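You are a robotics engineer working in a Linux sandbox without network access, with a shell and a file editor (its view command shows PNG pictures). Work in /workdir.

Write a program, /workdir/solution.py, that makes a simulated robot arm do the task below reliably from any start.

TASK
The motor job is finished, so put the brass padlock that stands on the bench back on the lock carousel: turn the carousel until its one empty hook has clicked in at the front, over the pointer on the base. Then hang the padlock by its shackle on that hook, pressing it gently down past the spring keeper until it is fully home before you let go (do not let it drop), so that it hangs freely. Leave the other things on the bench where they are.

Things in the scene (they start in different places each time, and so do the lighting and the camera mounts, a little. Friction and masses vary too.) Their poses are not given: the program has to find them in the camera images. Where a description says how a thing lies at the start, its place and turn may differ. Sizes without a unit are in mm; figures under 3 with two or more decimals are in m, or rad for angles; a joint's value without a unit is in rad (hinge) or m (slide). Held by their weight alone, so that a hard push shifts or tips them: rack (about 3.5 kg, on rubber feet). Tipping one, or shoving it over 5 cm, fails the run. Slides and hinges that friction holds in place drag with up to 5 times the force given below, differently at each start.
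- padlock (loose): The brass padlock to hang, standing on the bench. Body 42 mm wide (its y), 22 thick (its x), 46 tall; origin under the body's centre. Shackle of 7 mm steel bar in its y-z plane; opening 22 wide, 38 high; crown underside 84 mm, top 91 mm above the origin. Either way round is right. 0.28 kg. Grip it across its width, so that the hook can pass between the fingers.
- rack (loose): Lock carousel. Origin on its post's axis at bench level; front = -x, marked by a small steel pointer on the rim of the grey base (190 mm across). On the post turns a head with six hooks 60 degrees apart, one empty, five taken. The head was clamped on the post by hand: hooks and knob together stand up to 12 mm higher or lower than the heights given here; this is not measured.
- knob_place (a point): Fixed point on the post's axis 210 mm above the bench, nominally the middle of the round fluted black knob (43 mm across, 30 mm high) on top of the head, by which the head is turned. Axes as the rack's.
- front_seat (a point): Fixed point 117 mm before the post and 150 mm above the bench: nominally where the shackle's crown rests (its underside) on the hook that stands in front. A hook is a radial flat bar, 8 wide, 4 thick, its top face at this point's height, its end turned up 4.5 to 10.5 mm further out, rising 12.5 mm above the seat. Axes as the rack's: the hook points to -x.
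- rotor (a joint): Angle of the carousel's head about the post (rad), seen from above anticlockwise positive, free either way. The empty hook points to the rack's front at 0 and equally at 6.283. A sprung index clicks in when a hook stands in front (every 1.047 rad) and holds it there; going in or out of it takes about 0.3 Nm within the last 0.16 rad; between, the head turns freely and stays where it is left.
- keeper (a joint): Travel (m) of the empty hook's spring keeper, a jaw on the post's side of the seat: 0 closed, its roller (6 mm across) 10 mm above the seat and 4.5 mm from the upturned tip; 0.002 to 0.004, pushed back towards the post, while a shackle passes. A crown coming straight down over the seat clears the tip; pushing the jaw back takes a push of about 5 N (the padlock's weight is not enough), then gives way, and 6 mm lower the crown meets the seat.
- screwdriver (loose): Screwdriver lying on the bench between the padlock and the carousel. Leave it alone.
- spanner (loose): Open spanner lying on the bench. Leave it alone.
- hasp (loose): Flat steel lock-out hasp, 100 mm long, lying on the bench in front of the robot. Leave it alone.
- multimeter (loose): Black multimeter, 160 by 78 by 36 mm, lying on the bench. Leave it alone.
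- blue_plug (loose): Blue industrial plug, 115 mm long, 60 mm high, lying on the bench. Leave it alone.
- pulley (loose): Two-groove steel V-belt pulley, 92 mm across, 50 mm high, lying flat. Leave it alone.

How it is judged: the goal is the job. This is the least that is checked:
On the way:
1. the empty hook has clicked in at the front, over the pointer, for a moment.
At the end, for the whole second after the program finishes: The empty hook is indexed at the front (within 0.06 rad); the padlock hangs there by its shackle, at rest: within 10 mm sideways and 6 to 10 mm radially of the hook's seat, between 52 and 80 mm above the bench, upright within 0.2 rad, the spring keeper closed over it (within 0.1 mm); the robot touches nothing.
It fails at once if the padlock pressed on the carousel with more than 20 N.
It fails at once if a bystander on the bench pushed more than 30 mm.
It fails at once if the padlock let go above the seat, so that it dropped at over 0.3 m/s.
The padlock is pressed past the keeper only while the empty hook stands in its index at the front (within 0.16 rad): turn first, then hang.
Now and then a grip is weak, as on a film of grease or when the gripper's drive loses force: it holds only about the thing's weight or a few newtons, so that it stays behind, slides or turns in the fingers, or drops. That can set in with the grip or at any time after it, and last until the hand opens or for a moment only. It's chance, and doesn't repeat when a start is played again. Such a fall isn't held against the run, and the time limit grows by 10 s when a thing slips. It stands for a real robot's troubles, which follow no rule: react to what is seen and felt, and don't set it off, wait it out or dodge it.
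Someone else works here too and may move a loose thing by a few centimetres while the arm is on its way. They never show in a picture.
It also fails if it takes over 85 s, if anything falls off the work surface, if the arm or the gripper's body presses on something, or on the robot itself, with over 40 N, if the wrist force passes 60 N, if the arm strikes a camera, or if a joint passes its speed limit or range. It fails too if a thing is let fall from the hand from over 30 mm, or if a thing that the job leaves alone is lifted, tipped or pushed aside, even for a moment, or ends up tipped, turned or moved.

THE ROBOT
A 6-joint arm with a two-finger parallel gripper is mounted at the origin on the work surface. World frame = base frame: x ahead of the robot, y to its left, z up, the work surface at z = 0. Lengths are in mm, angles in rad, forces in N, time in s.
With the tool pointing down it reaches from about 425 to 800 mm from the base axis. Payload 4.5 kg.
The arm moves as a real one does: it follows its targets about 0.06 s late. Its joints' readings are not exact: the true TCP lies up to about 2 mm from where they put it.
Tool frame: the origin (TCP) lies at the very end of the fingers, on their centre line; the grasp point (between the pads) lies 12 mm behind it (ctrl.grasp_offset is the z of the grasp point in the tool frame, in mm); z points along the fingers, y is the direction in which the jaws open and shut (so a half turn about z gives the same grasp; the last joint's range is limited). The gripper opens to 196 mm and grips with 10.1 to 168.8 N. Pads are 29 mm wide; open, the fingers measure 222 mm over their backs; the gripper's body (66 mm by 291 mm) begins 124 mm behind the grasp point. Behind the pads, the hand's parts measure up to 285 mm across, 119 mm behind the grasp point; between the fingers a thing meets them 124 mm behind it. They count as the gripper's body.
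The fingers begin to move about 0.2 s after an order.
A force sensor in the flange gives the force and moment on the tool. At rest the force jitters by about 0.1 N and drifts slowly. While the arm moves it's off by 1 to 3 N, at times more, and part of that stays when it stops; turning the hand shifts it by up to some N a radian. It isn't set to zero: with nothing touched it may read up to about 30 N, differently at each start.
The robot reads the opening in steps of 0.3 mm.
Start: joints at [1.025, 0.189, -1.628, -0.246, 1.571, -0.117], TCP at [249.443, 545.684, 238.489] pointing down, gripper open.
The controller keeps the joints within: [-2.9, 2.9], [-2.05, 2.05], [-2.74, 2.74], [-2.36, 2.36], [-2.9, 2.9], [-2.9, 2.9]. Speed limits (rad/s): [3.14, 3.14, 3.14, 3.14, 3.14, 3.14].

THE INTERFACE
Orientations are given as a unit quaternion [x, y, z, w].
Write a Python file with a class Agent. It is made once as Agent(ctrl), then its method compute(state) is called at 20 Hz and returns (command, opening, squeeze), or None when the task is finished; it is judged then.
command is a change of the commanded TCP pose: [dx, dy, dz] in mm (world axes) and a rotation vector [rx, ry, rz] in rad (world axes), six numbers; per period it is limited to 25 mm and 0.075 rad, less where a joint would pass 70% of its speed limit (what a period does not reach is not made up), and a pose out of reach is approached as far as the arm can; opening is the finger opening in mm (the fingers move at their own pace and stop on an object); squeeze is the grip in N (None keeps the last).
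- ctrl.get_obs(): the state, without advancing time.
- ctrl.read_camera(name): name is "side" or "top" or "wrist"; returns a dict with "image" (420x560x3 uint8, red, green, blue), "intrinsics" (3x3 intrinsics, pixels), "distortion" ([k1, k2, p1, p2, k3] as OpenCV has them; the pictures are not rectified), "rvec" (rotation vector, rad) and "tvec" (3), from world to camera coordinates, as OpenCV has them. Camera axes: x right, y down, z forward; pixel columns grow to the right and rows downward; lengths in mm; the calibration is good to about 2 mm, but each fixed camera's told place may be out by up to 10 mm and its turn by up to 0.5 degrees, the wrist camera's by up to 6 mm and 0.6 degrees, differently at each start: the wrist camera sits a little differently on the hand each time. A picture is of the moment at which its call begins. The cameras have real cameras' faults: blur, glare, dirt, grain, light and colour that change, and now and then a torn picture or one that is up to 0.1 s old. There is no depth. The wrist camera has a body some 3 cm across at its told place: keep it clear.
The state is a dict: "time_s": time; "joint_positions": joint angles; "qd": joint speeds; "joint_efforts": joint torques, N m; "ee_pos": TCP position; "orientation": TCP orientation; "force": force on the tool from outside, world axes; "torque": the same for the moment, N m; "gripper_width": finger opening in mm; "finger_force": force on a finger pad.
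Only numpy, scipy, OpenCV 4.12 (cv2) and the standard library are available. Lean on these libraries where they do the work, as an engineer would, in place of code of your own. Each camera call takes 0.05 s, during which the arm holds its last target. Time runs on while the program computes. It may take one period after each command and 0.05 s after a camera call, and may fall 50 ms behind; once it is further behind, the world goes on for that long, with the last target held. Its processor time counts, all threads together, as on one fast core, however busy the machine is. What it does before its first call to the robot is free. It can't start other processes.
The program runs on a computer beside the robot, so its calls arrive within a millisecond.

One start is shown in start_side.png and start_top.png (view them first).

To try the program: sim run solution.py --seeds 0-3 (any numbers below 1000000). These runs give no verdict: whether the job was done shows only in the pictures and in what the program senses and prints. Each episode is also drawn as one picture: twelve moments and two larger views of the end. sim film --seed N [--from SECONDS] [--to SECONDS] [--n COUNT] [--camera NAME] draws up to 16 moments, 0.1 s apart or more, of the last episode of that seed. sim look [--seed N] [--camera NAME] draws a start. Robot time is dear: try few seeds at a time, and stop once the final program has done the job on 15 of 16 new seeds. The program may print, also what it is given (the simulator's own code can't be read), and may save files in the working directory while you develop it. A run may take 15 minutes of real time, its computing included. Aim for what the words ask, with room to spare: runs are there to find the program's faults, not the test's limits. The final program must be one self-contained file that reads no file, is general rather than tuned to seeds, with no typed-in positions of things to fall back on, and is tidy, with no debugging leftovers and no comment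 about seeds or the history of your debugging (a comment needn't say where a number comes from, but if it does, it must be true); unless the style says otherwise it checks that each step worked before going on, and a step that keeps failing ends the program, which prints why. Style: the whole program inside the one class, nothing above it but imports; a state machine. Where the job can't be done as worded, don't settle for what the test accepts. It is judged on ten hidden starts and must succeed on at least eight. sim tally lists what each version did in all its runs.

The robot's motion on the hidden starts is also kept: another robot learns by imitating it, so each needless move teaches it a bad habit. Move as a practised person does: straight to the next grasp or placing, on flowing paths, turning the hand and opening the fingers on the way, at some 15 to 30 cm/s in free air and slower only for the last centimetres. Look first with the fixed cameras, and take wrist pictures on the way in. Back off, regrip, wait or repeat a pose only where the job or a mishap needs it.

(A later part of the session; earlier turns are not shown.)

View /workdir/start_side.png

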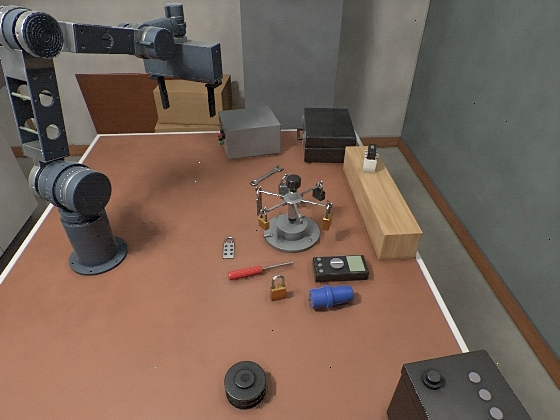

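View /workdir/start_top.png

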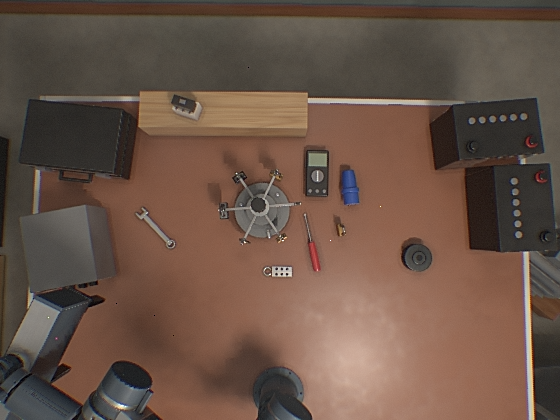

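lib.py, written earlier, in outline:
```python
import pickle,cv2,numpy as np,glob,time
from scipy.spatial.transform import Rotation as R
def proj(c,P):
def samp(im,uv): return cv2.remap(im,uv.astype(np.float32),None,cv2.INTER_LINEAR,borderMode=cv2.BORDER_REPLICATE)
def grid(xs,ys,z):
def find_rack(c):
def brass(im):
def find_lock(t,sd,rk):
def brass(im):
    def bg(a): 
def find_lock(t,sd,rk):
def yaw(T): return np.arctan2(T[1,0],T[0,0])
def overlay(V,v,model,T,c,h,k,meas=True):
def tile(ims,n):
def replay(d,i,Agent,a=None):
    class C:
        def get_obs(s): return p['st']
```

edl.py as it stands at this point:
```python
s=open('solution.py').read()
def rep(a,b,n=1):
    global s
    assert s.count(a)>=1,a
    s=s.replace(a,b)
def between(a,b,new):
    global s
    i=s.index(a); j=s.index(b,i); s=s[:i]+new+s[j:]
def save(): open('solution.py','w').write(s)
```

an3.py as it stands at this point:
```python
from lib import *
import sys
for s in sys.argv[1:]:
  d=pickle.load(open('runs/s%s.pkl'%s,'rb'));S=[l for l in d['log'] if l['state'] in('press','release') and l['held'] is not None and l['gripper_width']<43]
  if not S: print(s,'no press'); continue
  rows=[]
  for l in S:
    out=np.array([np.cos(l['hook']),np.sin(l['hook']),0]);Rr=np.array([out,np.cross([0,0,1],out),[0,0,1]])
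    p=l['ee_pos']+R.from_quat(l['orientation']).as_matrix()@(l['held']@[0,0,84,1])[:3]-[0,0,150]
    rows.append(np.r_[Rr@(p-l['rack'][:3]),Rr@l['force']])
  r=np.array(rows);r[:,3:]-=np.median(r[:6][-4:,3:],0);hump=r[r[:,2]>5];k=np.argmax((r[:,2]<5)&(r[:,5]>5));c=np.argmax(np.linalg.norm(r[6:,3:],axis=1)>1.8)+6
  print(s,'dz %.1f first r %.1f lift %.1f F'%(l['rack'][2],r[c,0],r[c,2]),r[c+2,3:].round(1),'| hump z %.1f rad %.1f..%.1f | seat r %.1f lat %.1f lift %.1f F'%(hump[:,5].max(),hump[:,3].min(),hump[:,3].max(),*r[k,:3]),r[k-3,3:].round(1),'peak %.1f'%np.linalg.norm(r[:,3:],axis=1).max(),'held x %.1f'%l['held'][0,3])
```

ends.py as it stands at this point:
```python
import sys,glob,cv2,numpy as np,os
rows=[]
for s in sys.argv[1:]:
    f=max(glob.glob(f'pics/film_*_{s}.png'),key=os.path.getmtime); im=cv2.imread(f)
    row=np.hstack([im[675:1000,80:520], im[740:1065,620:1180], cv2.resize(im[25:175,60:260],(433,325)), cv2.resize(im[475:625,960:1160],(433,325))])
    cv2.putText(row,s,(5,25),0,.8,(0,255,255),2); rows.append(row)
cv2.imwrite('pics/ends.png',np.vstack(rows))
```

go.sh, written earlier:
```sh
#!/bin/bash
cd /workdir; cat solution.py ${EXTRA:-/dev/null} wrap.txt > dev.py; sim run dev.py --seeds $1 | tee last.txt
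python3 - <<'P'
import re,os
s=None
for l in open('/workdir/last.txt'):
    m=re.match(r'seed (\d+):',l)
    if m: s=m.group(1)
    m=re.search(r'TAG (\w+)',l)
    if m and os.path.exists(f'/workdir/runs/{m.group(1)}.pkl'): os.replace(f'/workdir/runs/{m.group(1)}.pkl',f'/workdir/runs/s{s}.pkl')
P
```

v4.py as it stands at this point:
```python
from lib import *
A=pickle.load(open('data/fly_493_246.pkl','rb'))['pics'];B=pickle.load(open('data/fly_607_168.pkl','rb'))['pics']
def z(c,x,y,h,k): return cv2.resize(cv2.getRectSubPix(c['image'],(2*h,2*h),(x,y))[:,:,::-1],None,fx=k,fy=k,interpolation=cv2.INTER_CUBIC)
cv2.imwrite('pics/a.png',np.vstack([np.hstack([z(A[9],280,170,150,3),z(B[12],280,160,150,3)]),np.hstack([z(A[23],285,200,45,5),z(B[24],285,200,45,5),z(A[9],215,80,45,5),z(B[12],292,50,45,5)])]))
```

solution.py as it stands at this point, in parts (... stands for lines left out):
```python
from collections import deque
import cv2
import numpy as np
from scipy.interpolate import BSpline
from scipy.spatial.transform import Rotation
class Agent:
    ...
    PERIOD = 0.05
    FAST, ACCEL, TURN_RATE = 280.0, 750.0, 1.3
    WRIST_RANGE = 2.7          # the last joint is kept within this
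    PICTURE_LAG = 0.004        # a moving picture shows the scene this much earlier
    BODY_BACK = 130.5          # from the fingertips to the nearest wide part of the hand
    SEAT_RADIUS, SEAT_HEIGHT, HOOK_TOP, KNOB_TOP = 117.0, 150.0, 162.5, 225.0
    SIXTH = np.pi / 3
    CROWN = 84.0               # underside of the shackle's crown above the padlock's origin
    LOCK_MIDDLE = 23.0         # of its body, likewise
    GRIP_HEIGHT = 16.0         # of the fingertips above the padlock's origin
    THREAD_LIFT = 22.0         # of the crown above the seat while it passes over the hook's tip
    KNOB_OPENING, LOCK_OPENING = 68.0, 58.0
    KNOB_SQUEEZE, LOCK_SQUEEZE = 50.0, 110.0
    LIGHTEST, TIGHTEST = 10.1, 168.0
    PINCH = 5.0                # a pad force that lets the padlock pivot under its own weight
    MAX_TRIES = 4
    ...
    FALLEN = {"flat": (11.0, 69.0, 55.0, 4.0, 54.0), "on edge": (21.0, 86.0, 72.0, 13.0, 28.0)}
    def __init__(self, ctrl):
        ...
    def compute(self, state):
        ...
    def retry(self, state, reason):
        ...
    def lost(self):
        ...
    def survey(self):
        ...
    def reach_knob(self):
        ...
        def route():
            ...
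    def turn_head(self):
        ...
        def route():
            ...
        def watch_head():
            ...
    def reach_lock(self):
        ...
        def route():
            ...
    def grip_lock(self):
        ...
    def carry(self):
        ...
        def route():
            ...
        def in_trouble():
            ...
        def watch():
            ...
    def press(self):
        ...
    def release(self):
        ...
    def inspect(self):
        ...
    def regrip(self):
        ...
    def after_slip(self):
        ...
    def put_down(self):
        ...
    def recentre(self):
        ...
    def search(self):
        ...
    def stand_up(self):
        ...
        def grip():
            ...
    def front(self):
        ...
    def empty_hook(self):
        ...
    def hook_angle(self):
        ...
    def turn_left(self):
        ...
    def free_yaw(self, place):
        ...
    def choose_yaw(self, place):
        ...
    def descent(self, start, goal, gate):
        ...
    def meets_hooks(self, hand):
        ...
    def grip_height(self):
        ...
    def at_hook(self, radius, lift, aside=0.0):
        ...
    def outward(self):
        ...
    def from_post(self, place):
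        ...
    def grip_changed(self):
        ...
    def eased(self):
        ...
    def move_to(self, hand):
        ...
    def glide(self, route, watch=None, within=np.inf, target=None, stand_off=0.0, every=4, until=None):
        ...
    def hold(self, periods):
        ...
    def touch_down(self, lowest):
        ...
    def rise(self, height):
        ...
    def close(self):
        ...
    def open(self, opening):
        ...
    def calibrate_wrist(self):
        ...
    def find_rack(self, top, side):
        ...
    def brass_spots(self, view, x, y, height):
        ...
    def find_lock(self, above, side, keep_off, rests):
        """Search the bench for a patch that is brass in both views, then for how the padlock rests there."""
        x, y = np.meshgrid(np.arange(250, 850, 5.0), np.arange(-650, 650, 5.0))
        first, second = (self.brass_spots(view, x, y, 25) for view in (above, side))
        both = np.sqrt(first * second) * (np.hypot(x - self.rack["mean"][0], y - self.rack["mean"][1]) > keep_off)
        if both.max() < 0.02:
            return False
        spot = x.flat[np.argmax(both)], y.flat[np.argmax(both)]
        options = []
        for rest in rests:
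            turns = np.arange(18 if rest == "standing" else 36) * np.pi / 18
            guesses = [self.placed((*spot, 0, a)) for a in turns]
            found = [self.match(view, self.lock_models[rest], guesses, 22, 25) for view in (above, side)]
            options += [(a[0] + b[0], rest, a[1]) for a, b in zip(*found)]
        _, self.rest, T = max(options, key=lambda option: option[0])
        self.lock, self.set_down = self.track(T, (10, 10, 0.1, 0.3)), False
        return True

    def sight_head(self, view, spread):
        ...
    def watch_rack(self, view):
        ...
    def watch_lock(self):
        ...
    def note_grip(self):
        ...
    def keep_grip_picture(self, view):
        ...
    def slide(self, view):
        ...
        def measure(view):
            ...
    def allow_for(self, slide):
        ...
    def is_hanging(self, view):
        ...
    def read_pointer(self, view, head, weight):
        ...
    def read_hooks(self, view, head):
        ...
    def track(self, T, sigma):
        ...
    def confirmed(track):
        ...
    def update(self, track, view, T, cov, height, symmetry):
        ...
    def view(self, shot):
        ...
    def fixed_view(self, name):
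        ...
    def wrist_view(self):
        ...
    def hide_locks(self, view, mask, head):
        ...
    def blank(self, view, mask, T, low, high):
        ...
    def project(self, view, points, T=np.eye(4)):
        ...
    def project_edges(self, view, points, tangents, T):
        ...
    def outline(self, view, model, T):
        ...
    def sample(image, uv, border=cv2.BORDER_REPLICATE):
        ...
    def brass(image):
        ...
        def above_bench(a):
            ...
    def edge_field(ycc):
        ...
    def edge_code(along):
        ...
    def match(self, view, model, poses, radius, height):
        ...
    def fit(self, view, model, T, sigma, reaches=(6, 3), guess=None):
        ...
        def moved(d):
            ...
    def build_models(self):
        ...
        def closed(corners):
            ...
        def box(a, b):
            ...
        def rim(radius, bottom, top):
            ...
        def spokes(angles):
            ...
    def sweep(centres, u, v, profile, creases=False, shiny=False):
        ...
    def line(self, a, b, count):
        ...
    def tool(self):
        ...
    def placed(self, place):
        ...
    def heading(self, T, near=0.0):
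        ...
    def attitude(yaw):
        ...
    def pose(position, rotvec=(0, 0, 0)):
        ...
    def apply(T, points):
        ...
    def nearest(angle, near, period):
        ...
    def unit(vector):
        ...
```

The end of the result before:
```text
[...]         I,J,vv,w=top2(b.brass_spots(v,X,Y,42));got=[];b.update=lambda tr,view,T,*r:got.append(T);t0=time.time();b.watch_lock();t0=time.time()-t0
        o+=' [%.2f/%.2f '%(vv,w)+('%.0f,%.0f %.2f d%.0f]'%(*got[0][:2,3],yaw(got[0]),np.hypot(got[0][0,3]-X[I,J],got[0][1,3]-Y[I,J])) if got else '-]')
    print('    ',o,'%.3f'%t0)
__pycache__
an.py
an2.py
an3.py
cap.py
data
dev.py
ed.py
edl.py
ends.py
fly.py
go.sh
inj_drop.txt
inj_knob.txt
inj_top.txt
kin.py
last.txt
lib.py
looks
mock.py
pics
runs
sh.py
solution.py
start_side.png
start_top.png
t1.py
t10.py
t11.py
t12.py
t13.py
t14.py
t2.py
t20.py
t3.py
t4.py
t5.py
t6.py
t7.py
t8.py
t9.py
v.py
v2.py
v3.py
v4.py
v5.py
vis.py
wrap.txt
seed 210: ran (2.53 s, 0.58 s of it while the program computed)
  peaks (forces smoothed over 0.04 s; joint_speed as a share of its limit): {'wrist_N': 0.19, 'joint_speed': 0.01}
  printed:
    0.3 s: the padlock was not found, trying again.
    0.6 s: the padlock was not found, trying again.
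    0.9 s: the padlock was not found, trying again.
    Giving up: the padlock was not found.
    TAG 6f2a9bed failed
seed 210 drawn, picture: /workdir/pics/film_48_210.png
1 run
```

```bash
cd /workdir && ls looks | head -5; ls looks | wc -l; ls data | head; cat t13.py; cat > t21.py <<'E'
from lib import *
from solution import Agent
d=pickle.load(open('runs/s210.pkl','rb'));P=d['pics'];a=Agent(None)
x,y=np.meshgrid(np.arange(250,850,5.),np.arange(-650,650,5.))
t,s=a.view(P[1]),a.view(P[2]);a.find_rack(t,s)
A,B=a.brass_spots(t,x,y,25),a.brass_spots(s,x,y,25);k=np.hypot(x-a.rack['mean'][0],y-a.rack['mean'][1])>150
m=np.sqrt(A*B)*k;i,j=np.unravel_index(m.argmax(),m.shape);print(x[i,j],y[i,j],m[i,j],A[i,j],B[i,j])
ims=[]
for v in (t,s):
    u=a.project(v,[(x[i,j],y[i,j],25)])[0].astype(int);sl=np.s_[u[1]-30:u[1]+30,u[0]-30:u[0]+30]
    print(v['image'][u[1],u[0]],v['image'][u[1]+15,u[0]-15])
    ims+=[v['image'][sl][...,::-1],np.repeat((a.brass(v['image'])[sl]*800).clip(0,255).astype(np.uint8)[...,None],3,2)]
cv2.imwrite('pics/a.png',cv2.resize(np.hstack(ims),None,fx=6,fy=6,interpolation=0))
E
python3 t21.py
```

View /workdir/pics/a.png

```text
top_100.png
top_101.png
top_102.png
top_103.png
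top_104.png
48
cap00.pkl
cap01.pkl
cap02.pkl
cap03.pkl
cap04.pkl
cap05.pkl
cap06.pkl
cap07.pkl
fly_493_246.pkl
fly_607_168.pkl
from lib import *
from solution import Agent
import sys
truth={'1':-4.8,'2':.5,'3':-10.1,'4':2.2,'5':-11,'135':-3.7,'100':12}
for s,z in truth.items():
  d=pickle.load(open('runs/s%s.pkl'%s,'rb'));P=d['pics']
  for z0 in (0,z):
   o={}
   for i,p in enumerate(P):
    if p['name']!='wrist' or p['state'] not in('reach_knob','carry','inspect') or not p['matches']: continue
    a=replay(d,i,Agent);v=a.wrist_view();a.rack['mean'][2]=z0;r=a.sight_head(v,.08)
    o.setdefault(p['state'],[]).append(np.nan if r is None else round(r[0][2,3]-z,1))
   print(s,z0,*[np.array(x) for x in o.values()])
555.0 -200.0 0.015995948 0.0102402195 0.024986804
[132  90  68] [144  98  75]
[126  71  37] [190 138 118]
```

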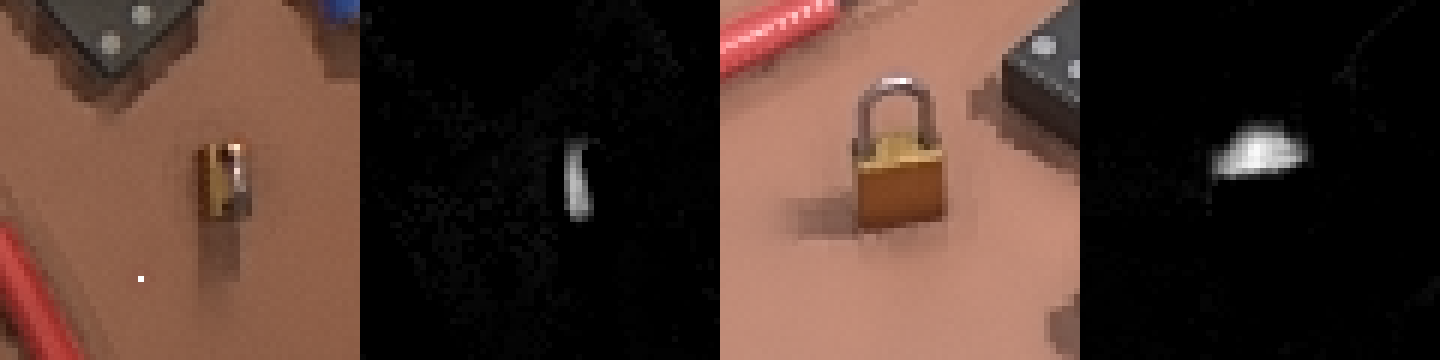

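```bash
cd /workdir && ls data; cat cap.py | head -30; cat > t21.py <<'E'
from lib import *
from solution import Agent
def top2(m):
    m=m.copy();i,j=np.unravel_index(m.argmax(),m.shape);v=m[i,j];m[max(i-10,0):i+11,max(0,j-10):j+11]=0;return i,j,v,m.max()
a=Agent(None);x,y=np.meshgrid(np.arange(250,850,5.),np.arange(-650,650,5.))
sets=[]
for f in sorted(glob.glob('runs/s*.pkl')):
    P=pickle.load(open(f,'rb'))['pics'];sets.append((f,P[1],P[2]))
pickle.dump(sets,open('data/starts.pkl','wb'))
def mk(k):
    def brass(image):
        red, green, blue = cv2.split(cv2.log(cv2.GaussianBlur(image, (0, 0), 0.8).astype(np.float32) + 12))
        def ab(a):
            small = cv2.resize(a, None, fx=1 / 14, fy=1 / 14, interpolation=cv2.INTER_AREA)
            return a - cv2.resize(cv2.medianBlur(cv2.medianBlur(small, 5), 5), a.shape[::-1])
        warm = (red - green > 0.03) | (image[..., 0] > 240)
        return np.clip(ab(green - blue) - k * np.maximum(ab(red - green), 0), 0, 0.6) * warm
    return brass
for f,t,s in sets:
    t,s=a.view(t),a.view(s);a.find_rack(t,s);k=np.hypot(x-a.rack['mean'][0],y-a.rack['mean'][1])>150;o=f[5:-4]+'\t'
    for kk,hs in((2,(25,)),(2,(42,)),(2,(20,42)),(1.3,(20,42)),(1,(20,42))):
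        a.brass=mk(kk)
        i,j,v,w=top2(np.max([np.sqrt(a.brass_spots(t,x,y,h)*a.brass_spots(s,x,y,h)) for h in hs],0)*k)
        o+=' | %d,%d %.3f %.3f'%(x[i,j],y[i,j],v,w)
    print(o)
E
python3 t21.py
```

```text
cap00.pkl
cap01.pkl
cap02.pkl
cap03.pkl
cap04.pkl
cap05.pkl
cap06.pkl
cap07.pkl
fly_493_246.pkl
fly_607_168.pkl
import numpy as np, pickle, time, os
class Agent:
    def __init__(s, ctrl):
        s.c=ctrl
    def compute(s, st):
        d={n:[s.c.read_camera(n) for i in range(2)] for n in ('side','top','wrist')}
        d['st']=st
        k=len([f for f in os.listdir('/workdir/data') if f.startswith('cap')])
        pickle.dump(d,open('/workdir/data/cap%02d.pkl'%k,'wb'))
        if k==0:
            print(st, s.c.grasp_offset, dir(s.c))
            for n in ('side','top','wrist'): print({k:v for k,v in d[n][0].items() if k!='image'})
        return None
s1	 | 645,-255 0.092 0.011 | 640,-255 0.053 0.006 | 645,-255 0.096 0.011 | 645,-255 0.104 0.012 | 645,-255 0.107 0.012
s10	 | 620,-145 0.074 0.007 | 615,-155 0.087 0.008 | 615,-155 0.087 0.008 | 615,-155 0.091 0.009 | 615,-155 0.094 0.009
s100	 | 485,-115 0.108 0.016 | 485,-120 0.118 0.021 | 485,-120 0.118 0.021 | 485,-125 0.123 0.026 | 485,-120 0.126 0.034
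s11	 | 345,-395 0.036 0.006 | 350,-395 0.052 0.010 | 350,-395 0.052 0.010 | 350,-395 0.055 0.012 | 350,-395 0.057 0.012
s12	 | 560,-335 0.106 0.005 | 560,-335 0.104 0.005 | 560,-335 0.104 0.005 | 560,-335 0.112 0.006 | 560,-335 0.119 0.008
s13	 | 575,-340 0.120 0.013 | 575,-345 0.115 0.015 | 575,-345 0.115 0.015 | 575,-345 0.128 0.019 | 575,-345 0.139 0.023
s135	 | 595,-230 0.091 0.004 | 590,-230 0.102 0.006 | 590,-230 0.102 0.006 | 595,-230 0.105 0.007 | 595,-230 0.113 0.009
s14	 | 630,-180 0.101 0.006 | 625,-185 0.066 0.006 | 630,-180 0.101 0.006 | 630,-180 0.105 0.007 | 630,-180 0.108 0.008
s15	 | 540,-315 0.101 0.009 | 540,-315 0.089 0.014 | 540,-310 0.101 0.014 | 540,-315 0.109 0.015 | 540,-315 0.112 0.015
s2	 | 475,-230 0.109 0.027 | 475,-235 0.137 0.038 | 475,-235 0.137 0.038 | 475,-235 0.151 0.040 | 475,-235 0.156 0.041
s210	 | 555,-200 0.016 0.006 | 555,-205 0.059 0.009 | 555,-205 0.059 0.009 | 555,-210 0.087 0.013 | 555,-210 0.104 0.016
s3	 | 455,-240 0.102 0.011 | 455,-245 0.110 0.019 | 455,-245 0.110 0.019 | 455,-245 0.115 0.020 | 455,-245 0.120 0.021
s4	 | 480,-265 0.131 0.017 | 480,-270 0.091 0.016 | 480,-265 0.131 0.016 | 480,-265 0.143 0.021 | 480,-265 0.149 0.030
s5	 | 555,-335 0.102 0.013 | 555,-340 0.105 0.006 | 555,-340 0.105 0.014 | 555,-340 0.107 0.015 | 550,-345 0.118 0.015
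s6	 | 500,-200 0.076 0.022 | 500,-205 0.079 0.027 | 500,-205 0.079 0.027 | 500,-205 0.090 0.028 | 500,-205 0.100 0.028
s7	 | 380,-280 0.097 0.010 | 380,-285 0.117 0.012 | 380,-285 0.117 0.012 | 380,-285 0.125 0.014 | 380,-285 0.128 0.017
s8	 | 405,-185 0.114 0.008 | 405,-185 0.099 0.009 | 405,-180 0.110 0.009 | 405,-185 0.123 0.010 | 405,-185 0.129 0.012
s9	 | 540,-175 0.073 0.033 | 540,-180 0.078 0.020 | 540,-180 0.078 0.039 | 540,-180 0.079 0.042 | 540,-180 0.078 0.043
```

```bash
cd /workdir && cat > t22.py <<'E'
from lib import *
from solution import Agent
a=Agent(None);x,y=np.meshgrid(np.arange(250,850,5.),np.arange(-650,650,5.))
for f,t,s in pickle.load(open('data/starts.pkl','rb')):
    t,s=a.view(t),a.view(s);a.find_rack(t,s);r=np.hypot(x-a.rack['mean'][0],y-a.rack['mean'][1]);o=f[5:-4]+'\t'
    m=np.max([np.sqrt(a.brass_spots(t,x,y,h)*a.brass_spots(s,x,y,h)) for h in (20,42)],0)*(r>150)
    for n in range(2):
        i,j=np.unravel_index(m.argmax(),m.shape);v=m[i,j];m[max(i-10,0):i+11,max(0,j-10):j+11]=0
        g=[a.placed((x[i,j],y[i,j],0,k*np.pi/18)) for k in range(18)]
        F=[a.match(w,a.lock_models['standing'],g,22,25) for w in (t,s)]
        o+=' | %d,%d r%d %.3f e %.2f'%(x[i,j],y[i,j],r[i,j],v,max(p[0]+q[0] for p,q in zip(*F)))
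    print(o)
E
python3 t22.py
```

```text
s1	 | 645,-255 r426 0.096 e 0.78 | 700,365 r216 0.011 e 0.28
s10	 | 615,-155 r276 0.087 e 0.68 | 435,220 r167 0.008 e 0.33
s100	 | 485,-120 r225 0.118 e 0.76 | 805,505 r480 0.021 e 0.23
s11	 | 350,-395 r684 0.052 e 0.66 | 475,395 r172 0.010 e 0.22
s12	 | 560,-335 r623 0.104 e 0.86 | 685,-530 r833 0.005 e 0.22
s13	 | 575,-345 r471 0.115 e 0.76 | 715,265 r157 0.015 e 0.30
s135	 | 590,-230 r238 0.102 e 0.88 | 310,645 r699 0.006 e 0.41
s14	 | 630,-180 r259 0.101 e 0.67 | 475,-110 r205 0.006 e 0.56
s15	 | 540,-310 r540 0.101 e 0.85 | 360,640 r446 0.014 e 0.68
s2	 | 475,-235 r391 0.137 e 0.67 | 545,355 r211 0.038 e 0.35
s210	 | 555,-205 r320 0.059 e 0.73 | 555,340 r225 0.009 e 0.27
s3	 | 455,-245 r409 0.110 e 0.72 | 360,630 r521 0.019 e 0.62
s4	 | 480,-265 r429 0.131 e 0.76 | 720,280 r191 0.016 e 0.31
s5	 | 555,-340 r493 0.105 e 0.84 | 520,350 r206 0.014 e 0.30
s6	 | 500,-205 r249 0.079 e 0.74 | 605,250 r229 0.027 e 0.28
s7	 | 380,-285 r472 0.117 e 0.79 | 350,645 r624 0.012 e 0.70
s8	 | 405,-180 r391 0.110 e 0.81 | 350,645 r542 0.009 e 0.61
s9	 | 540,-180 r426 0.078 e 0.78 | 615,525 r285 0.039 e 0.33
```

```bash
cd /workdir && cat > ed.py <<'E'
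from edl import *
between('''        """Search the bench for a patch that is brass in both''','''        _, self.rest, T = max(options''','''        """Search the bench for patches that are brass in both views, then among them for the padlock's outline."""
        x, y = np.meshgrid(np.arange(250, 850, 5.0), np.arange(-650, 650, 5.0))
        # The padlock's sides may mirror the bench, so that only its top looks like brass.
        both = np.sqrt(np.max([self.brass_spots(above, x, y, z) * self.brass_spots(side, x, y, z) for z in (20, 42)], axis=0))
        both *= np.hypot(x - self.rack["mean"][0], y - self.rack["mean"][1]) > keep_off
        peaks = (both == cv2.dilate(both, np.ones((21, 21)))) & (both > max(0.015, 0.5 * both.max()))
        if not peaks.any():
            return False
        options = []
        for *spot, colour in zip(x[peaks], y[peaks], both[peaks]):
            for rest in rests:
                guesses = [self.placed((*spot, 0, a)) for a in np.arange(18 if rest == "standing" else 36) * np.pi / 18]
                found = [self.match(view, self.lock_models[rest], guesses, 22, 25) for view in (above, side)]
                options += [(colour * (a[0] + b[0]), rest, a[1]) for a, b in zip(*found)]
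''')
save()
E
python3 ed.py; cat > inj_sur.txt <<'E'


_A2 = Agent
class Agent(_A2):
    def reach_knob(s):
        q = [round(float(f[1][1]), 2) for p in s.pics for f in p['fits']]
        print('fits', q, 'lock', s.lock['mean'].round(1), 'loads', np.nanmean(s.hook_loads, 0).round(3))
        yield s.move_to(s.hand)
        return 'done'
E
EXTRA=inj_sur.txt ./go.sh 300-311 | grep -v "peaks\|drawn\|printed\|TAG"; sed -i "s#runs/s\*.pkl#runs/s3??.pkl#; /^for f,t,s in sets/,\$d" t21.py; python3 t21.py; python3 t22.py
```

```text
seed 300: ran (1.67 s, 0.17 s of it while the program computed)
    fits [0.98, 0.96, 0.86, 0.77] lock [ 453.3 -358.4    0.     0. ] loads [0.167 0.044 0.136 0.147 0.143 0.162]
seed 301: ran (1.73 s, 0.23 s of it while the program computed)
    fits [0.97, 0.95, 0.78, 0.83] lock [ 565.  -278.5    0.     0.7] loads [0.172 0.046 0.119 0.148 0.169 0.192]
seed 302: ran (1.75 s, 0.25 s of it while the program computed)
    fits [0.98, 0.96, 0.77, 0.78] lock [ 648.5 -326.8    0.     1.2] loads [0.156 0.164 0.122 0.162 0.072 0.148]
seed 303: ran (1.72 s, 0.23 s of it while the program computed)
    fits [0.97, 0.95, 0.83, 0.81] lock [ 596.6 -211.7    0.     0. ] loads [0.162 0.144 0.162 0.139 0.041 0.172]
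seed 304: ran (1.71 s, 0.21 s of it while the program computed)
    fits [0.97, 0.94, 0.82, 0.82] lock [ 415.1 -416.7    0.     1.6] loads [0.159 0.06  0.129 0.141 0.161 0.186]
seed 305: ran (1.9 s, 0.4 s of it while the program computed)
    fits [0.95, 0.94, 0.77, 0.84] lock [ 645.2 -298.2    0.     0.9] loads [0.057 0.175 0.191 0.154 0.155 0.163]
seed 306: ran (1.72 s, 0.22 s of it while the program computed)
    fits [0.96, 0.94, 0.87, 0.79] lock [ 518.4 -350.     0.     1. ] loads [0.16  0.059 0.16  0.2   0.144 0.147]
seed 307: ran (1.72 s, 0.23 s of it while the program computed)
    fits [0.97, 0.96, 0.81, 0.82] lock [ 560.  -161.6    0.     0.7] loads [0.14  0.116 0.121 0.121 0.037 0.13 ]
seed 308: ran (1.77 s, 0.27 s of it while the program computed)
    fits [0.95, 0.93, 0.81, 0.76] lock [ 471.7 -335.     0.     0.5] loads [0.169 0.17  0.137 0.152 0.069 0.16 ]
seed 309: ran (1.73 s, 0.23 s of it while the program computed)
    fits [0.98, 0.95, 0.75, 0.86] lock [ 458.5 -311.7    0.     1.2] loads [0.048 0.165 0.183 0.15  0.164 0.165]
seed 310: ran (1.72 s, 0.23 s of it while the program computed)
    fits [0.98, 0.96, 0.85, 0.86] lock [ 508.3 -330.     0.     2.3] loads [0.163 0.152 0.135 0.152 0.178 0.054]
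seed 311: ran (1.79 s, 0.29 s of it while the program computed)
    fits [0.98, 0.97, 0.83, 0.85] lock [ 598.4 -400.     0.     0.9] loads [0.17  0.112 0.121 0.153 0.152 0.156]
12 run
s300	 | 460,-355 r541 0.095 e 0.81 | 650,360 r222 0.009 e 0.28
s301	 | 565,-265 r342 0.081 e 0.81 | 465,275 r218 0.056 e 0.26
s302	 | 645,-320 r445 0.115 e 0.70 | 470,125 r187 0.007 e 0.03
s303	 | 590,-205 r325 0.110 e 0.84 | 510,-90 r254 0.004 e 0.49
s304	 | 415,-420 r672 0.126 e 0.75 | 425,370 r150 0.008 e 0.46
s305	 | 645,-305 r554 0.123 e 0.82 | 360,625 r422 0.005 e 0.63
s306	 | 515,-350 r523 0.126 e 0.82 | 355,645 r507 0.029 e 0.58
s307	 | 560,-165 r426 0.067 e 0.67 | 360,630 r451 0.006 e 0.51
s308	 | 475,-335 r511 0.104 e 0.82 | 715,450 r312 0.009 e 0.55
s309	 | 455,-305 r450 0.119 e 0.70 | 530,360 r227 0.011 e 0.25
s310	 | 505,-330 r549 0.120 e 0.77 | 695,320 r166 0.041 e 0.39
s311	 | 595,-400 r546 0.132 e 0.80 | 360,645 r544 0.008 e 0.73
```

```bash
cd /workdir && ./go.sh 210,311; python3 an3.py 210 311; cat > t23.py <<'E'
from lib import *
import sys
for f in sorted(glob.glob('runs/s*.pkl')):
    d=pickle.load(open(f,'rb'));L=np.array(d['loads'])
    if len(L)>2: print(f,np.nanmean(L,0),np.isfinite(L).sum(0))
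print(np.array(pickle.load(open('runs/s311.pkl','rb'))['loads']))
E
python3 t23.py; python3 ends.py 210 311
```

View /workdir/pics/ends.png

```text
seed 210: ran (18.87 s, 0.22 s of it while the program computed)
  peaks (forces smoothed over 0.04 s; joint_speed as a share of its limit): {'wrist_N': 10.7, 'joint_speed': 0.53}; upsets: ['padlock was moved 23 mm at 8.7 s']
  printed:
    TAG 6f2a9bed done
seed 311: ran (18.96 s, 0.16 s of it while the program computed)
  peaks (forces smoothed over 0.04 s; joint_speed as a share of its limit): {'wrist_N': 13.27, 'joint_speed': 0.43}
  printed:
    TAG 23eb373c done
seed 210 drawn, picture: /workdir/pics/film_62_210.png
seed 311 drawn, picture: /workdir/pics/film_62_311.png
2 run
210 dz -12.1 first r 117.7 lift 11.9 F [3.4 0.5 3.7] | hump z 3.7 rad -1.1..4.4 | seat r 118.0 lat -0.3 lift 0.1 F [-0.1  0.4  0.6] peak 10.1 held x -0.5
311 dz -9.8 first r 117.7 lift 13.1 F [3.  0.2 3.8] | hump z 3.8 rad -0.9..4.8 | seat r 117.7 lat -0.3 lift 0.7 F [0.2 0.6 0.7] peak 9.4 held x -0.5
runs/s1.pkl [0.177 0.188 0.151 0.154 0.182 0.068] [20 16 13  2  5 19]
runs/s10.pkl [0.197 0.183 0.183 0.138 0.032 0.176] [8 8 8 2 2 3]
runs/s100.pkl [0.06  0.184 0.175 0.167 0.188 0.172] [7 8 5 3 8 7]
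runs/s11.pkl [0.178 0.054 0.178 0.174 0.154 0.181] [8 8 7 2 2 8]
runs/s12.pkl [0.196 0.173 0.187 0.172 0.077 0.185] [8 8 7 2 2 8]
runs/s13.pkl [0.192 0.035 0.173 0.139 0.14  0.186] [14 14 13  2  2 14]
runs/s135.pkl [0.189 0.199 0.141 0.128 0.115 0.173] [8 8 2 2 2 8]
runs/s14.pkl [0.038 0.171 0.17  0.166 0.172 0.122] [8 4 5 5 8 7]
runs/s15.pkl [0.187 0.186 0.179 0.147 0.047 0.159] [8 8 8 2 2 5]
runs/s2.pkl [0.034 0.191 0.152 0.155 0.19  0.18 ] [8 8 4 3 8 8]
runs/s210.pkl [0.036 0.16  0.179 0.173 0.121 0.187] [8 8 5 4 8 7]
runs/s3.pkl [0.193 0.188 0.187 0.142 0.176 0.052] [8 8 7 2 2 8]
runs/s311.pkl [0.18  0.071 0.142 0.153 0.156 0.161] [8 8 4 2 4 8]
runs/s4.pkl [0.186 0.19  0.185 0.14  0.166 0.092] [8 8 8 2 2 2]
runs/s5.pkl [0.176 0.198 0.179 0.14  0.141 0.053] [8 8 8 2 2 3]
runs/s6.pkl [0.066 0.185 0.174 0.132 0.155 0.175] [8 4 4 4 8 7]
runs/s7.pkl [0.145 0.043 0.168 0.181 0.131 0.133] [8 8 7 2 2 8]
runs/s8.pkl [0.184 0.186 0.183 0.162 0.16  0.049] [8 8 7 2 2 8]
runs/s9.pkl [0.186 0.059 0.116 0.178 0.159 0.19 ] [8 8 3 2 2 8]
[[0.165 0.028 0.146 0.2   0.2   0.197]
 [0.175 0.195 0.095 0.107 0.105 0.115]
 [0.165 0.056 0.16    nan 0.145 0.103]
 [0.181 0.046 0.168   nan 0.175 0.132]
 [0.171 0.055   nan   nan   nan 0.169]
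 [0.193 0.063   nan   nan   nan 0.187]
 [0.197 0.058   nan   nan   nan 0.196]
 [0.19  0.071   nan   nan   nan 0.189]]
```

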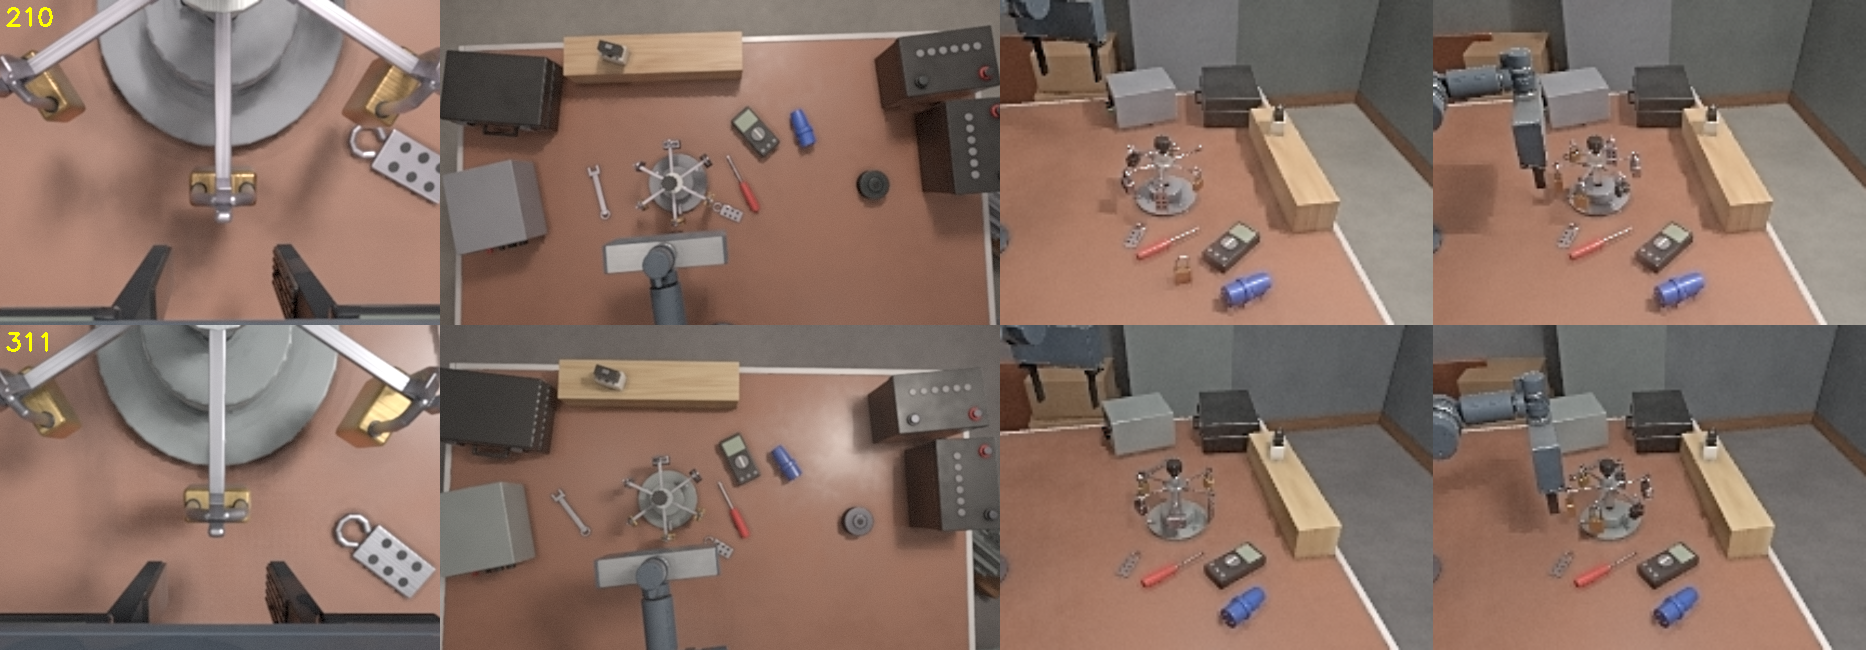

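```bash
cd /workdir && cat > t23.py <<'E'
from lib import *
M=[]
for f in sorted(glob.glob('runs/s*.pkl')):
    L=np.array(pickle.load(open(f,'rb'))['loads']);e=np.nanmean(L,0).argmin();r=[]
    for n in (2,99):
      for w in (1,.5,.33,0):
        l=L[:n];W=np.ones(len(l));W[1]=w;W=W[:,None]*np.isfinite(l);m=np.nansum(l*W,0)/W.sum(0)
        r.append(np.delete(m,e).min()-m[e])
    M.append(r);print(f,np.array(r))
print(np.min(M,0),np.mean(M,0))
E
python3 t23.py
```

```text
runs/s1.pkl [0.054 0.073 0.078 0.07  0.083 0.086 0.088 0.09 ]
runs/s10.pkl [0.099 0.12  0.128 0.148 0.106 0.12  0.128 0.148]
runs/s100.pkl [0.105 0.126 0.131 0.135 0.107 0.111 0.111 0.111]
runs/s11.pkl [0.068 0.069 0.069 0.069 0.1   0.117 0.126 0.133]
runs/s12.pkl [0.016 0.021 0.024 0.032 0.095 0.092 0.091 0.087]
runs/s13.pkl [0.069 0.073 0.075 0.081 0.104 0.125 0.136 0.145]
runs/s135.pkl [ 0.013 -0.015 -0.029 -0.07   0.013 -0.015 -0.029 -0.07 ]
runs/s14.pkl [0.103 0.13  0.142 0.148 0.084 0.084 0.084 0.083]
runs/s15.pkl [0.08  0.105 0.117 0.15  0.099 0.116 0.125 0.149]
runs/s2.pkl [0.11  0.12  0.125 0.137 0.118 0.124 0.126 0.132]
runs/s210.pkl [0.103 0.105 0.105 0.105 0.085 0.088 0.089 0.091]
runs/s3.pkl [0.092 0.107 0.114 0.137 0.09  0.105 0.112 0.134]
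runs/s300.pkl [0.093 0.115 0.126 0.144 0.093 0.115 0.126 0.144]
runs/s301.pkl [0.073 0.073 0.073 0.073 0.073 0.073 0.073 0.073]
runs/s302.pkl [0.051 0.08  0.095 0.139 0.051 0.08  0.095 0.139]
runs/s303.pkl [0.098 0.115 0.124 0.14  0.098 0.115 0.124 0.14 ]
runs/s304.pkl [0.069 0.076 0.08  0.091 0.069 0.076 0.08  0.091]
runs/s305.pkl [0.097 0.111 0.113 0.12  0.097 0.111 0.113 0.12 ]
runs/s306.pkl [0.086 0.118 0.134 0.178 0.086 0.118 0.134 0.178]
runs/s307.pkl [0.078 0.103 0.113 0.141 0.078 0.103 0.113 0.141]
runs/s308.pkl [0.068 0.077 0.079 0.075 0.068 0.077 0.079 0.075]
runs/s309.pkl [0.102 0.126 0.135 0.153 0.102 0.126 0.135 0.153]
runs/s310.pkl [0.081 0.093 0.099 0.116 0.081 0.093 0.099 0.116]
runs/s311.pkl [0.009 0.045 0.064 0.117 0.071 0.086 0.092 0.104]
runs/s4.pkl [0.048 0.072 0.084 0.12  0.048 0.072 0.084 0.116]
runs/s5.pkl [0.087 0.083 0.081 0.075 0.088 0.083 0.08  0.072]
runs/s6.pkl [0.103 0.112 0.116 0.129 0.066 0.068 0.069 0.071]
runs/s7.pkl [0.057 0.066 0.071 0.084 0.089 0.095 0.097 0.1  ]
runs/s8.pkl [0.097 0.114 0.122 0.132 0.111 0.124 0.13  0.14 ]
runs/s9.pkl [0.058 0.068 0.073 0.087 0.058 0.059 0.06  0.061]
[ 0.009 -0.015 -0.029 -0.07   0.013 -0.015 -0.029 -0.07 ] [0.076 0.089 0.095 0.108 0.084 0.094 0.099 0.109]
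```

```bash
cd /workdir && cat > t24.py <<'E'
from lib import *
from solution import Agent
ims=[]
for s in ('135','12'):
    d=pickle.load(open(f'runs/s{s}.pkl','rb'));P=d['pics'];print(np.array(d['loads'])[:3]);a=Agent(None)
    t,sd=a.view(P[1]),a.view(P[2]);a.find_rack(t,sd);T=a.placed(a.rack['mean'])
    lock = [(117, s * y, z) for s in (-1, 1) for y, z in ((10, 150), (13, 142), (13, 130), (12, 115), (12, 100))]
    beside = [(117, s * 42, z) for s in (-1, 1) for z in (150, 125, 100)]
    c=a.project(t,[(0,0,150)],T)[0].astype(int)-60
    im=cv2.resize(t['image'][c[1]:c[1]+120,c[0]:c[0]+120,::-1],None,fx=7,fy=7,interpolation=cv2.INTER_CUBIC)
    for k in range(6):
        uv=(a.project(t,lock+beside,T@a.placed((0,0,0,k*np.pi/3)))-c+.5)*7
        for n,u in enumerate(uv): cv2.circle(im,tuple(u.astype(int)),2,(0,255,0) if n<10 else (255,0,0),-1)
        cv2.putText(im,str(k),tuple(uv[10].astype(int)),0,.8,(0,255,255),2)
    ims.append(im)
cv2.imwrite('pics/a.png',np.hstack(ims))
E
python3 t24.py
```

View /workdir/pics/a.png

```text
[[0.2   0.2   0.193 0.095 0.165 0.183]
 [0.108 0.193 0.09  0.161 0.066 0.161]
 [0.2   0.2     nan   nan   nan 0.164]]
[[0.2   0.124 0.199 0.179 0.092 0.18 ]
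 [0.17  0.061 0.109 0.165 0.062 0.156]
 [0.2   0.2   0.2     nan   nan 0.196]]
```

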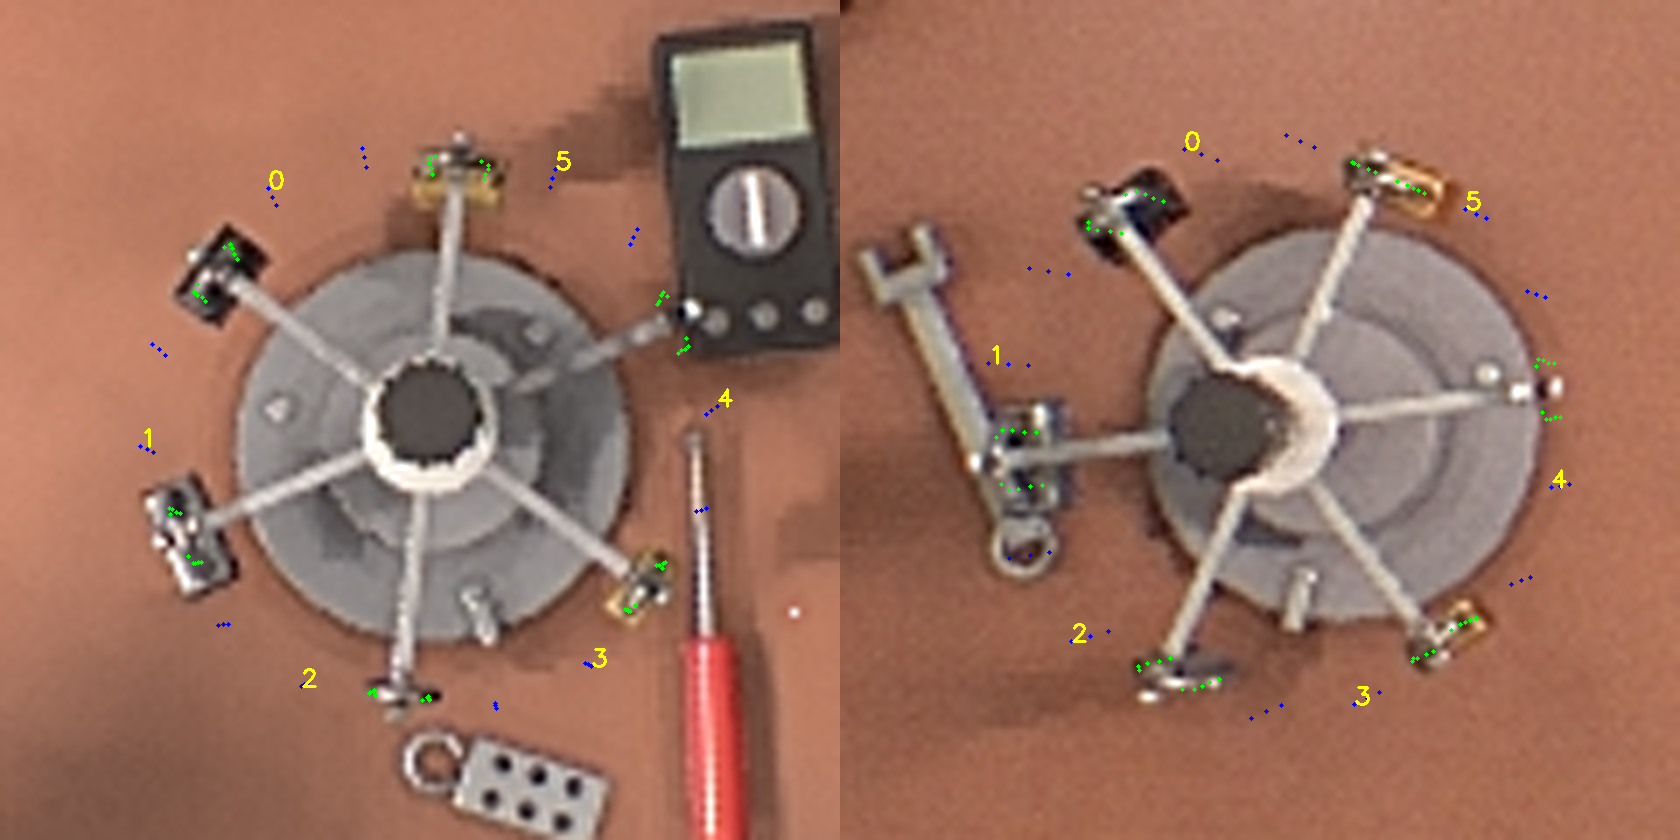

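```bash
cd /workdir && cat > t25.py <<'E'
from lib import *
from solution import Agent
lock = [(117, s * y, z) for s in (-1, 1) for y, z in ((10, 150), (13, 142), (13, 130), (12, 115), (12, 100))]
beside = [(117, s * 42, z) for s in (-1, 1) for z in (150, 125, 100)]
def f0(h,t,w=.5): return np.minimum(np.linalg.norm((h[:,None]-t)*[w,1,1],axis=2).min(1)/(t[:,0].mean()+40),.2)
def fs(h,t,lo=.6):
    o=np.array([0,1.25,1.25]);h=h-o;t=t-o
    tt=np.vstack([t*k for k in np.linspace(lo,1,4)])
    return np.minimum(np.linalg.norm((h[:,None]-tt)*[.5,1,1],axis=2).min(1)/(t[:,0].mean()+40),.2)
mn=lambda c:c.reshape(2,5).mean(1).min()
V=[lambda h,t:f0(h,t).mean(),lambda h,t:mn(f0(h,t)),lambda h,t:fs(h,t).mean(),lambda h,t:mn(fs(h,t)),lambda h,t:(mn(fs(h,t))+fs(h,t).mean())/2,lambda h,t:fs(h,t,.75).mean()]
def rd(a,v,T):
    L=np.full((len(V),6),np.nan)
    for k in range(6):
        uv=a.project(v,lock+beside,T@a.placed((0,0,0,k*np.pi/3)))[None]
        if a.sample(v['free'],uv[:,:10],cv2.BORDER_CONSTANT).all():
            h,t=np.split(a.sample(v['ycc'],uv)[0],[10]);L[:,k]=[f(h,t) for f in V]
    return L
M=[]
for f in sorted(glob.glob('runs/s*.pkl')):
    d=pickle.load(open(f,'rb'));P=d['pics'];e=np.nanmean(d['loads'],0).argmin();a=Agent(None)
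    t,sd=a.view(P[1]),a.view(P[2]);a.find_rack(t,sd);T=a.placed(a.rack['mean'])
    L=(rd(a,t,T)+rd(a,sd,a.match(sd,a.head_model,[T],40,150)[0][1]))/2
    m=np.delete(L,e,1).min(1)-L[:,e];M.append(m);c=[]
    for i,p in enumerate(P):
        if p['state']=='carry' and p['matches'] and p['obs']['time_s']<20 and p['rack'] is not None:
            try:
                b=replay(d,i,Agent,a);v=b.wrist_view();r=b.sight_head(v,.08)
                if r: c.append(rd(b,v,b.placed((*r[0][:3,3],b.nearest(b.heading(r[0]),b.rack['mean'][3],np.pi/3))))[[0,2],e])
            except Exception as x: pass
    print(f[5:-4],m,np.array(c).T.round(2).tolist())
print(np.min(M,0),np.mean(M,0),np.mean(M,0)/np.std(M,0))
E
python3 t25.py
```

```text
s1 [0.054 0.071 0.043 0.018 0.031 0.046] [[0.08, 0.03, 0.02, nan], [0.05, 0.03, 0.02, nan]]
s10 [0.099 0.09  0.042 0.043 0.043 0.059] [[0.08, 0.05, 0.03, 0.02, 0.01, nan], [0.05, 0.05, 0.02, 0.01, 0.01, nan]]
s100 [0.105 0.13  0.054 0.042 0.048 0.079] [[0.08, 0.08, 0.02, 0.01, 0.02, nan], [0.04, 0.05, 0.02, 0.01, 0.02, nan]]
s11 [0.068 0.076 0.047 0.048 0.047 0.05 ] [[0.07, 0.05, 0.09, 0.03, 0.03], [0.05, 0.04, 0.05, 0.03, 0.03]]
s12 [0.016 0.034 0.023 0.031 0.027 0.025] []
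s13 [0.069 0.073 0.025 0.03  0.028 0.045] []
s135 [0.013 0.034 0.03  0.031 0.031 0.036] [[0.09, 0.07, 0.03, 0.02, 0.05], [0.03, 0.04, 0.02, 0.01, 0.05]]
s14 [0.103 0.118 0.052 0.048 0.05  0.08 ] []
s15 [0.08  0.075 0.045 0.039 0.042 0.061] [[0.03, 0.07, 0.06, 0.01, 0.02], [0.03, 0.07, 0.06, 0.01, 0.01]]
s2 [0.107 0.098 0.047 0.037 0.042 0.062] [[0.09, 0.06, 0.14, nan, nan], [0.05, 0.06, 0.12, nan, nan]]
s210 [0.103 0.09  0.052 0.058 0.055 0.068] [[0.08, 0.09, 0.03, 0.05, 0.05, nan], [0.06, 0.06, 0.03, 0.05, 0.05, nan]]
s3 [0.091 0.103 0.05  0.058 0.054 0.059] [[0.09, 0.1, 0.03, 0.02, 0.02, nan], [0.04, 0.05, 0.02, 0.02, 0.01, nan]]
s300 [0.093 0.077 0.053 0.033 0.043 0.072] []
s301 [0.073 0.072 0.027 0.034 0.031 0.036] []
s302 [ 0.051  0.06  -0.002  0.002 -0.     0.012] []
s303 [0.098 0.103 0.061 0.048 0.054 0.083] []
s304 [0.069 0.071 0.038 0.034 0.036 0.052] []
s305 [0.097 0.118 0.064 0.067 0.067 0.083] []
s306 [ 0.086  0.076  0.026 -0.003  0.012  0.039] []
s307 [0.078 0.075 0.033 0.019 0.026 0.051] []
s308 [0.068 0.086 0.042 0.025 0.033 0.075] []
s309 [0.102 0.125 0.058 0.061 0.059 0.08 ] []
s310 [0.081 0.082 0.058 0.045 0.053 0.077] []
s311 [ 0.009 -0.014 -0.012 -0.011 -0.012 -0.011] [[0.06, 0.07, 0.01, 0.01, nan], [0.04, 0.04, 0.01, 0.01, nan]]
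s4 [0.048 0.049 0.027 0.028 0.028 0.034] [[0.1, 0.06, 0.05, 0.05, nan], [0.05, 0.03, 0.05, 0.05, nan]]
s5 [0.074 0.079 0.03  0.028 0.029 0.034] [[0.1, 0.07, 0.11, 0.07, 0.04, nan], [0.05, 0.04, 0.05, 0.04, 0.04, nan]]
s6 [0.103 0.098 0.043 0.042 0.042 0.079] [[0.05, 0.03, 0.03, 0.05], [0.02, 0.03, 0.02, 0.03]]
s7 [0.057 0.085 0.043 0.055 0.052 0.047] [[0.06, 0.05], [0.04, 0.05]]
s8 [0.097 0.093 0.065 0.062 0.064 0.083] [[0.09, 0.05, 0.01, 0.03], [0.07, 0.04, 0.01, 0.03]]
s9 [0.058 0.053 0.026 0.013 0.02  0.034] [[0.09, 0.09, 0.08, 0.12, 0.07], [0.06, 0.06, 0.08, 0.1, 0.07]]
[ 0.009 -0.014 -0.012 -0.011 -0.012 -0.011] [0.075 0.079 0.04  0.036 0.038 0.054] [2.758 2.746 2.278 1.894 2.153 2.365]
```

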